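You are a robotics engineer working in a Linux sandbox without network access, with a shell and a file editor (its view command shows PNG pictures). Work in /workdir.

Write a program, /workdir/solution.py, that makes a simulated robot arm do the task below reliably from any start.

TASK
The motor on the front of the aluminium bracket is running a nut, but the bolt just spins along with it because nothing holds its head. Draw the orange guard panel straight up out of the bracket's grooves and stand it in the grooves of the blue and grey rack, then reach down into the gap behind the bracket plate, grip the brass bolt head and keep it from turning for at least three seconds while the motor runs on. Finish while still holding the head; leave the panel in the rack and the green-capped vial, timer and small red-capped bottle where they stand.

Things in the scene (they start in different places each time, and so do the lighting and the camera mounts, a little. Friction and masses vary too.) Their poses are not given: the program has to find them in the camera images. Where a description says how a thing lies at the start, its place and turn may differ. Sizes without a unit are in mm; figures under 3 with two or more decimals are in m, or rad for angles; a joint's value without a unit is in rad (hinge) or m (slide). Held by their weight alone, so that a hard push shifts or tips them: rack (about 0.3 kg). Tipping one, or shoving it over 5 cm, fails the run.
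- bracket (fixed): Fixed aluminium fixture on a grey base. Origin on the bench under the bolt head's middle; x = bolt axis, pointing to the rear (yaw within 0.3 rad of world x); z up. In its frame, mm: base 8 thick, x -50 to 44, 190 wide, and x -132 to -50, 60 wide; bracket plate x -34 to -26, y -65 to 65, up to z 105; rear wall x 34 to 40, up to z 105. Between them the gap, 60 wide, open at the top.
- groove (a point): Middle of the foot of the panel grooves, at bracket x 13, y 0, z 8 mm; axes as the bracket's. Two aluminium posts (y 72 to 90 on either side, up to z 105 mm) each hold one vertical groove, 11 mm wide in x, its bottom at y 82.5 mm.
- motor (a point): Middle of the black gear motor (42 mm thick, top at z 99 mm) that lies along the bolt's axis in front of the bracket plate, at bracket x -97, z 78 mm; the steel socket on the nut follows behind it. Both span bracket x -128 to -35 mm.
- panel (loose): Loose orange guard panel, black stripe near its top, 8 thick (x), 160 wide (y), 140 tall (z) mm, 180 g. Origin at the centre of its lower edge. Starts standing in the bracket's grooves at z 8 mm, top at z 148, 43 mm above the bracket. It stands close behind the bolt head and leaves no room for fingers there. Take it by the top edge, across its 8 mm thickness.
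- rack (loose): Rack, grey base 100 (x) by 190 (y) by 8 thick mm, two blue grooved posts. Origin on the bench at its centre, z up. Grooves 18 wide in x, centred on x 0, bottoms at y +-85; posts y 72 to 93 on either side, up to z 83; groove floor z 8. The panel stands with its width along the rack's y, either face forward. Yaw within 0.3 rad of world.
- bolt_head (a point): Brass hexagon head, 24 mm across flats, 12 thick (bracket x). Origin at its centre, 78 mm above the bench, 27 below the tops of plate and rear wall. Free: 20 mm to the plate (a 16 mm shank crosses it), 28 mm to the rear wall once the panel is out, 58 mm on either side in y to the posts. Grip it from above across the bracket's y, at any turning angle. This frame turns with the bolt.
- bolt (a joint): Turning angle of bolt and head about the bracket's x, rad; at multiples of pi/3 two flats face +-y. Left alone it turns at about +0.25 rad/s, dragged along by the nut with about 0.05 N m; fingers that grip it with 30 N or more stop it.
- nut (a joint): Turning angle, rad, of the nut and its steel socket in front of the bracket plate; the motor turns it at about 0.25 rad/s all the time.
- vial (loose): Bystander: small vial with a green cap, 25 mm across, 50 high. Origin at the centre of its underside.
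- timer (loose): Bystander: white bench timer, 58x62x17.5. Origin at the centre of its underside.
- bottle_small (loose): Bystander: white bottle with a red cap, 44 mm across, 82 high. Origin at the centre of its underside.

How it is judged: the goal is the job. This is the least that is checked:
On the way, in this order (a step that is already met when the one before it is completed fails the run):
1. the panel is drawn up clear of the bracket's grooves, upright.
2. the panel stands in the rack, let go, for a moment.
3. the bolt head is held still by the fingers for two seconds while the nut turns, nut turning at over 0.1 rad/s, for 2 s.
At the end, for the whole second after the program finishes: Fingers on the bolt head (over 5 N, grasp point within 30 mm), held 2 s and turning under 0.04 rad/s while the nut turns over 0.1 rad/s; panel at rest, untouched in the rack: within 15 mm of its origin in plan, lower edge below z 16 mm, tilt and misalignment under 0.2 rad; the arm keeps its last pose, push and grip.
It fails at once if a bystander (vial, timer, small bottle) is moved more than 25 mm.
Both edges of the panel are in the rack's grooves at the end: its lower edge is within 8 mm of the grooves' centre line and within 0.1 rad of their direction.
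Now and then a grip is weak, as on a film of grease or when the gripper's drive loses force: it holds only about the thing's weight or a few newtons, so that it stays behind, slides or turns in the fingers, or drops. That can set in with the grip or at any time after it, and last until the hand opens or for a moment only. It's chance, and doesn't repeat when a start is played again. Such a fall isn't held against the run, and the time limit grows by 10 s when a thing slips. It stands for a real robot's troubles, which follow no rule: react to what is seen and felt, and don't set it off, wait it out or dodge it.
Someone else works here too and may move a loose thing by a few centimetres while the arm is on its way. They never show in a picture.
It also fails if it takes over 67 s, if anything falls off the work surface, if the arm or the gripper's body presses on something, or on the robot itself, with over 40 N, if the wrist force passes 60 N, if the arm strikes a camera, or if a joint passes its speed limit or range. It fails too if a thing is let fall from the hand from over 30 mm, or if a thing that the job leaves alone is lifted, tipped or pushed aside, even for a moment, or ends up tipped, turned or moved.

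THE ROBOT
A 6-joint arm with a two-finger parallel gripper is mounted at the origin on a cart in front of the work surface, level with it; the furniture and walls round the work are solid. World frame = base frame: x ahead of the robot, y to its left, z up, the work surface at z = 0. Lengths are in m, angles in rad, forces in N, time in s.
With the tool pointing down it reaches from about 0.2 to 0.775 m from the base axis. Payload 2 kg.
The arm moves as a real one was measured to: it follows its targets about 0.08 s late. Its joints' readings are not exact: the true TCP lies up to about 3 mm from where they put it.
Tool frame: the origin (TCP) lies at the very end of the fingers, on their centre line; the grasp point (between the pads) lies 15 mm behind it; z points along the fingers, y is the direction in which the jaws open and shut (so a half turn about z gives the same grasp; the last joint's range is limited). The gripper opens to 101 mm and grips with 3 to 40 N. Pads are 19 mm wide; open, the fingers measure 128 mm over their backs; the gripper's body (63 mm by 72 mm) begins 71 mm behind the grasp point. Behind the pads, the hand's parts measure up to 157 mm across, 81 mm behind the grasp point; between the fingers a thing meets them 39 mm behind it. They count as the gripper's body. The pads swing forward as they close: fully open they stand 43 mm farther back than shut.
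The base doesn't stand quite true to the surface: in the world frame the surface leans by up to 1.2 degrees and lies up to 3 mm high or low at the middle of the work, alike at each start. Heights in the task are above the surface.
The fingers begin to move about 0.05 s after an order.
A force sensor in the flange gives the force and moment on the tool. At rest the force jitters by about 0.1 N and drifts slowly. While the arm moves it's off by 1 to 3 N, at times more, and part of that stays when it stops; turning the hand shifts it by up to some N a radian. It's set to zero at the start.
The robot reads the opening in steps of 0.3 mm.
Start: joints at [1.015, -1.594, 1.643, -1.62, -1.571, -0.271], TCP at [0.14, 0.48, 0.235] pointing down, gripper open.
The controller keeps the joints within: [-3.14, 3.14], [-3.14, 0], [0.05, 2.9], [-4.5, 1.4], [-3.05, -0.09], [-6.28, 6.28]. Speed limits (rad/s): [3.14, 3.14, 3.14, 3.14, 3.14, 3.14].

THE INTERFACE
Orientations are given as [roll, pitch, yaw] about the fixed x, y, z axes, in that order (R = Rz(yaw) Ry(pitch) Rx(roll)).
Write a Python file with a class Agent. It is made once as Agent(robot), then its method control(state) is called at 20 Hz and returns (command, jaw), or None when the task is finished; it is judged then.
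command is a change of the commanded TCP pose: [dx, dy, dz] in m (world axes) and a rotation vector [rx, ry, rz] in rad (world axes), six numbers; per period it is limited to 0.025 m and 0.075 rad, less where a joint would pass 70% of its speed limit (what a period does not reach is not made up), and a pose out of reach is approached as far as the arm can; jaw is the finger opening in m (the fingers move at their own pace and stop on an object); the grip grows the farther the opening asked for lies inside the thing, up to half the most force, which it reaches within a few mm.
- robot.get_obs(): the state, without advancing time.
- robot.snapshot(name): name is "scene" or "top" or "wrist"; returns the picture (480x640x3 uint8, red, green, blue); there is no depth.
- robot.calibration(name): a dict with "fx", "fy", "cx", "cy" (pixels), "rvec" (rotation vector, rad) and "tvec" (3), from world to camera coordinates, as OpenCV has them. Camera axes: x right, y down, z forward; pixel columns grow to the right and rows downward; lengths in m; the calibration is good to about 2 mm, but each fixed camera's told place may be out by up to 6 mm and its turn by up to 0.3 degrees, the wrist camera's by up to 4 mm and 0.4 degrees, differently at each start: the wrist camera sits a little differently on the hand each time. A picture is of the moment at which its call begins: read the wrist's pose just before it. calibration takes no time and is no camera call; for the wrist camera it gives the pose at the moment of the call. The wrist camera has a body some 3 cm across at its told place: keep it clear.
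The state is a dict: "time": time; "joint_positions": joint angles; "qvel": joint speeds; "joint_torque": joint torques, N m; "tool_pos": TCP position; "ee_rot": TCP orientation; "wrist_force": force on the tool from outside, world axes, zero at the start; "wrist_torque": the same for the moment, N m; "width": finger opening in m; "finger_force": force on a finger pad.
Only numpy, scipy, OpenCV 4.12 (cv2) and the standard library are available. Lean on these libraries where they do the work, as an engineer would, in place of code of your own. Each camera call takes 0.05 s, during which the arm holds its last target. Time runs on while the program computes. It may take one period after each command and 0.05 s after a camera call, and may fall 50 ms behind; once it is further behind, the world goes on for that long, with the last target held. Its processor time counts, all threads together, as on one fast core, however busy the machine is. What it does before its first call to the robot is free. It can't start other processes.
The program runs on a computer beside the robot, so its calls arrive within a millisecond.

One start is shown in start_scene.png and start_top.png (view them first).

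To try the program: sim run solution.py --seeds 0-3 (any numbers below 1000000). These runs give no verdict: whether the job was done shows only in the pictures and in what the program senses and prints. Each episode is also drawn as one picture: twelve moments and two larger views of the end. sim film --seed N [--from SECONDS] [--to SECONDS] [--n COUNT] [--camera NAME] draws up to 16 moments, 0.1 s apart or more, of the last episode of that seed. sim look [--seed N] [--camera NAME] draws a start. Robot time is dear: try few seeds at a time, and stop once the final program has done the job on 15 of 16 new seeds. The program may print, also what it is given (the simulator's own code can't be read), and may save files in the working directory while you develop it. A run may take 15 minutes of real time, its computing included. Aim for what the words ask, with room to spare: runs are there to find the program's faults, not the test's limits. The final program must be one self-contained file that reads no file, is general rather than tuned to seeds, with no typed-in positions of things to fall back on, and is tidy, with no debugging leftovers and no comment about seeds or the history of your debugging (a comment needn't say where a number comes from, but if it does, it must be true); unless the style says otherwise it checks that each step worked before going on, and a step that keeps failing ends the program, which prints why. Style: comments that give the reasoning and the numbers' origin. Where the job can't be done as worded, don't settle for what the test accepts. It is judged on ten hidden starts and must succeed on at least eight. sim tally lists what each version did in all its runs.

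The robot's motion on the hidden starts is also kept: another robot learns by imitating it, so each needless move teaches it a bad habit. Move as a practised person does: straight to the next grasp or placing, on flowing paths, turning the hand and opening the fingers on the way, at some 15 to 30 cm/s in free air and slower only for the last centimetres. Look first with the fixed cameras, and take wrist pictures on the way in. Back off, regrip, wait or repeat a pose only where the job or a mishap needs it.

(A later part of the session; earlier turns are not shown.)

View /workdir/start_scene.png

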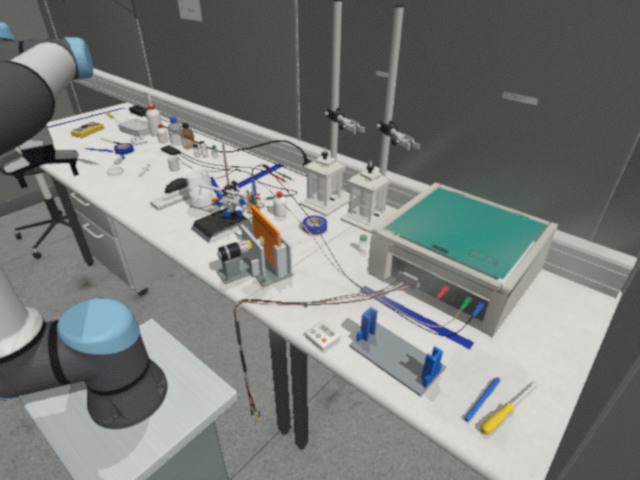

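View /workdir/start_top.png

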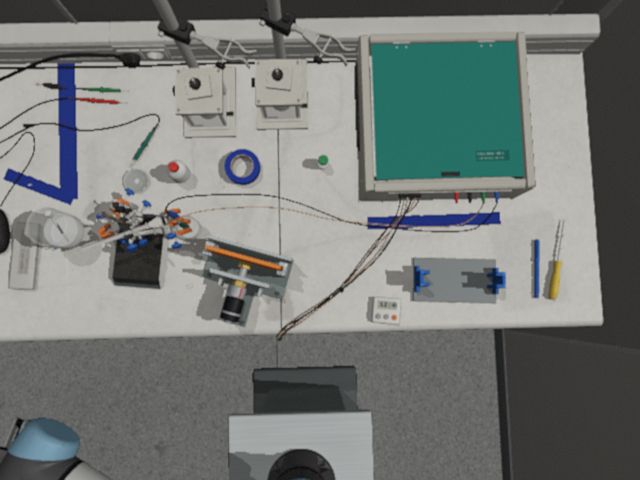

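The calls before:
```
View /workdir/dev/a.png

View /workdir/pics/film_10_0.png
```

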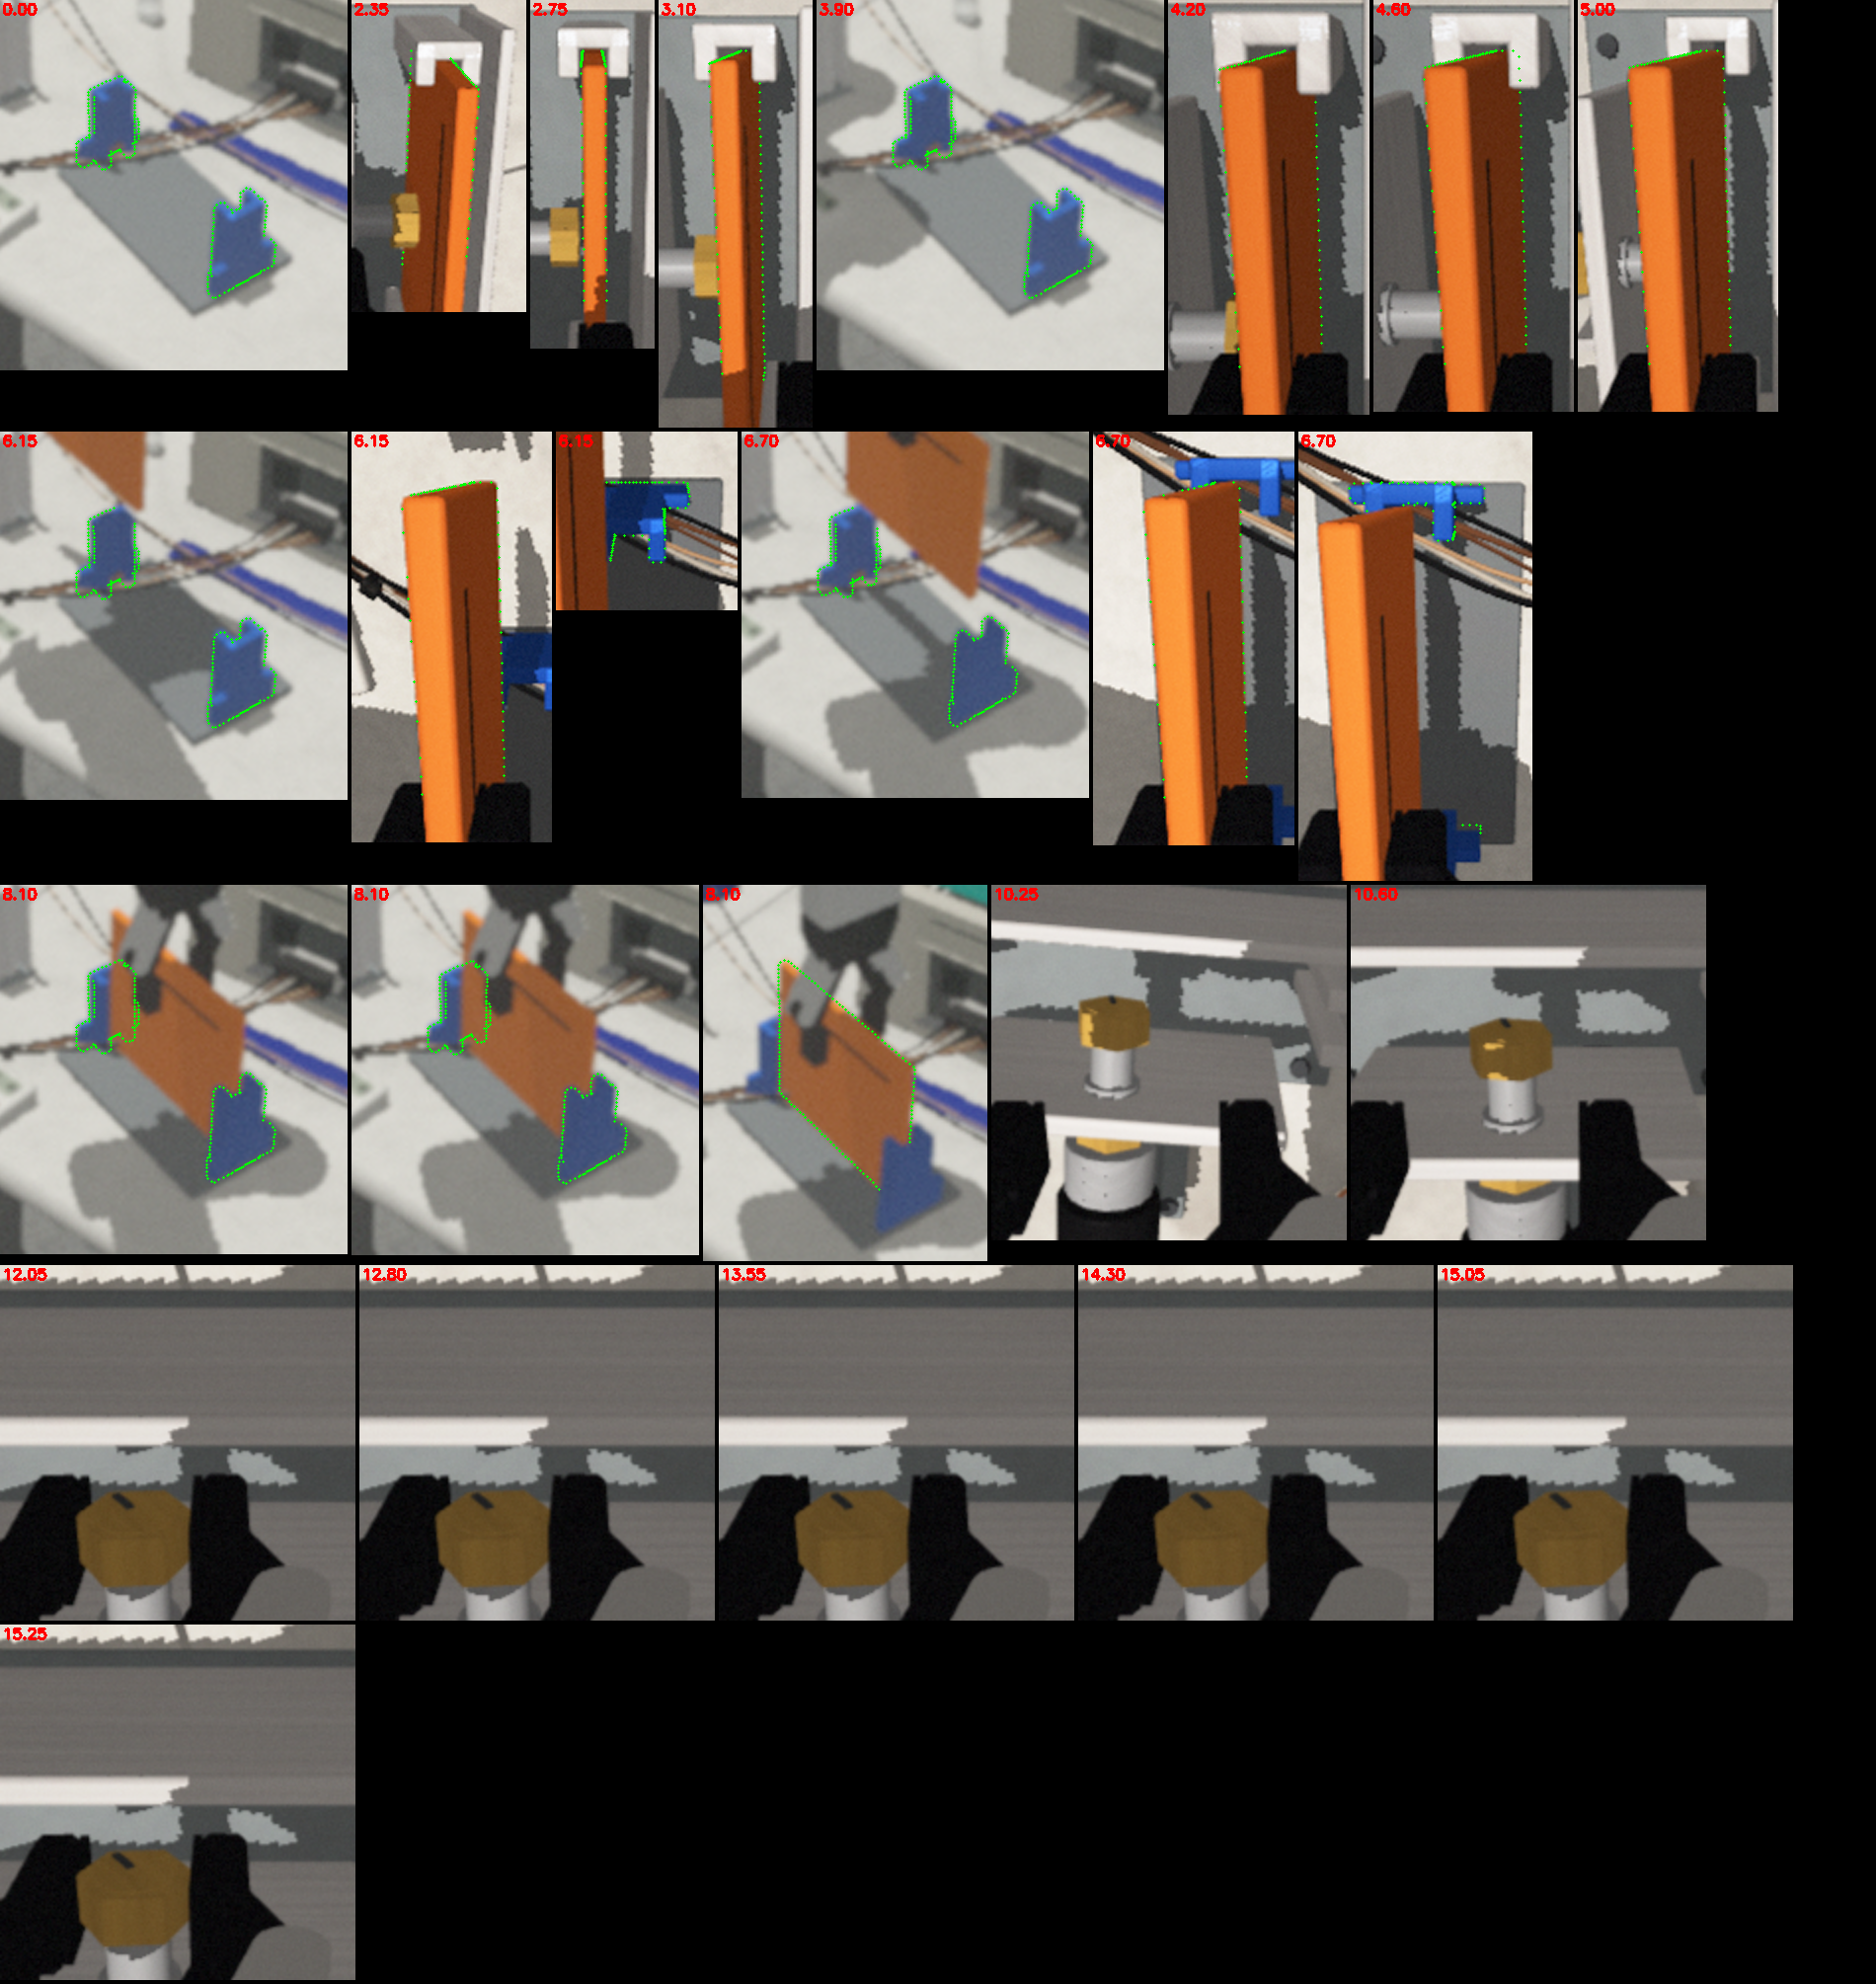

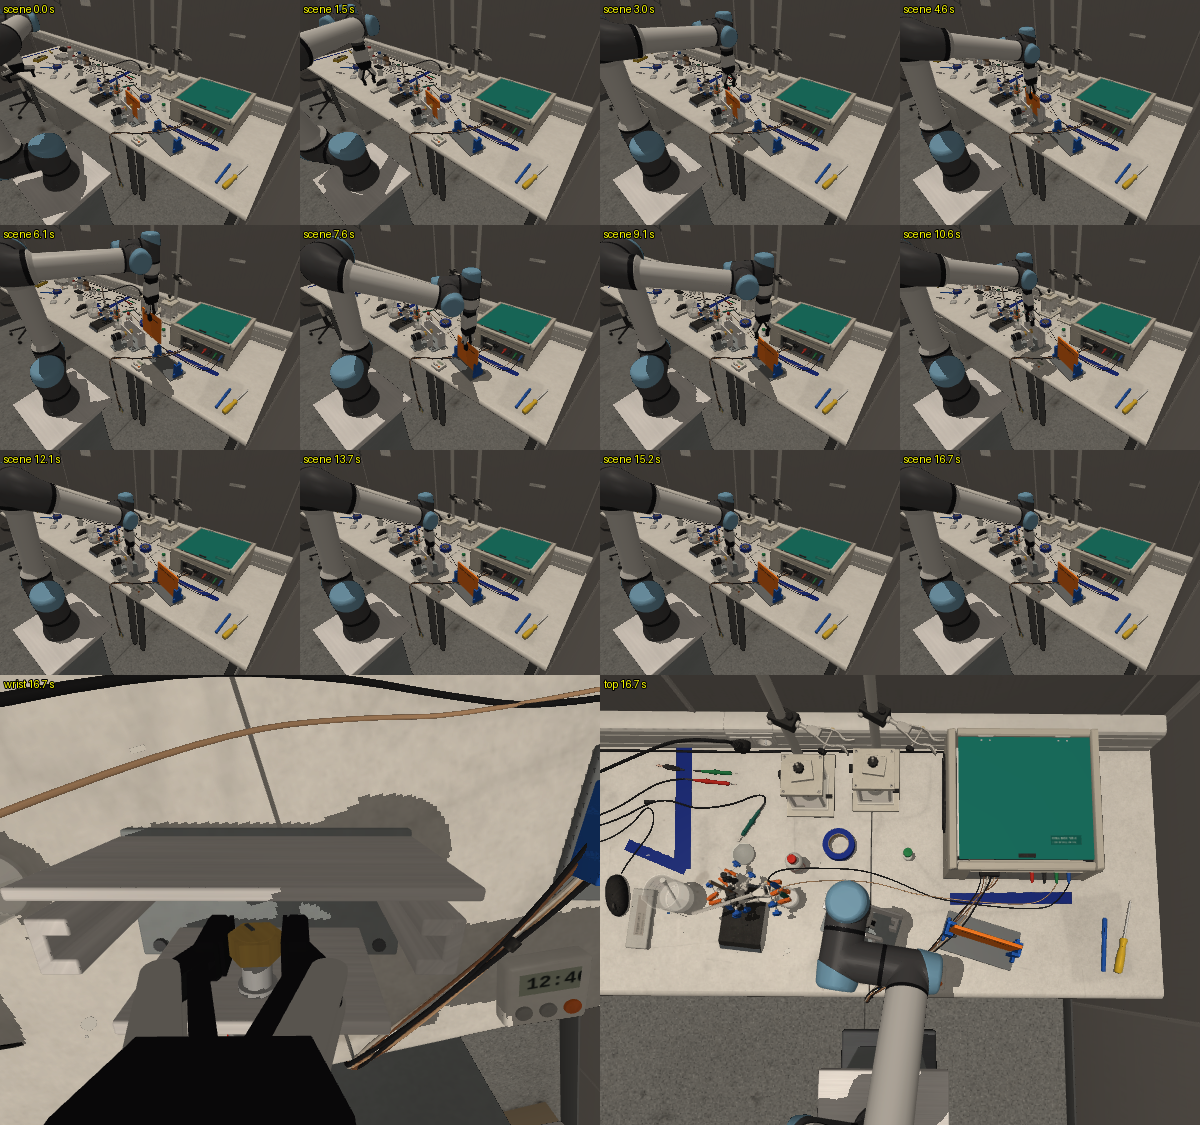

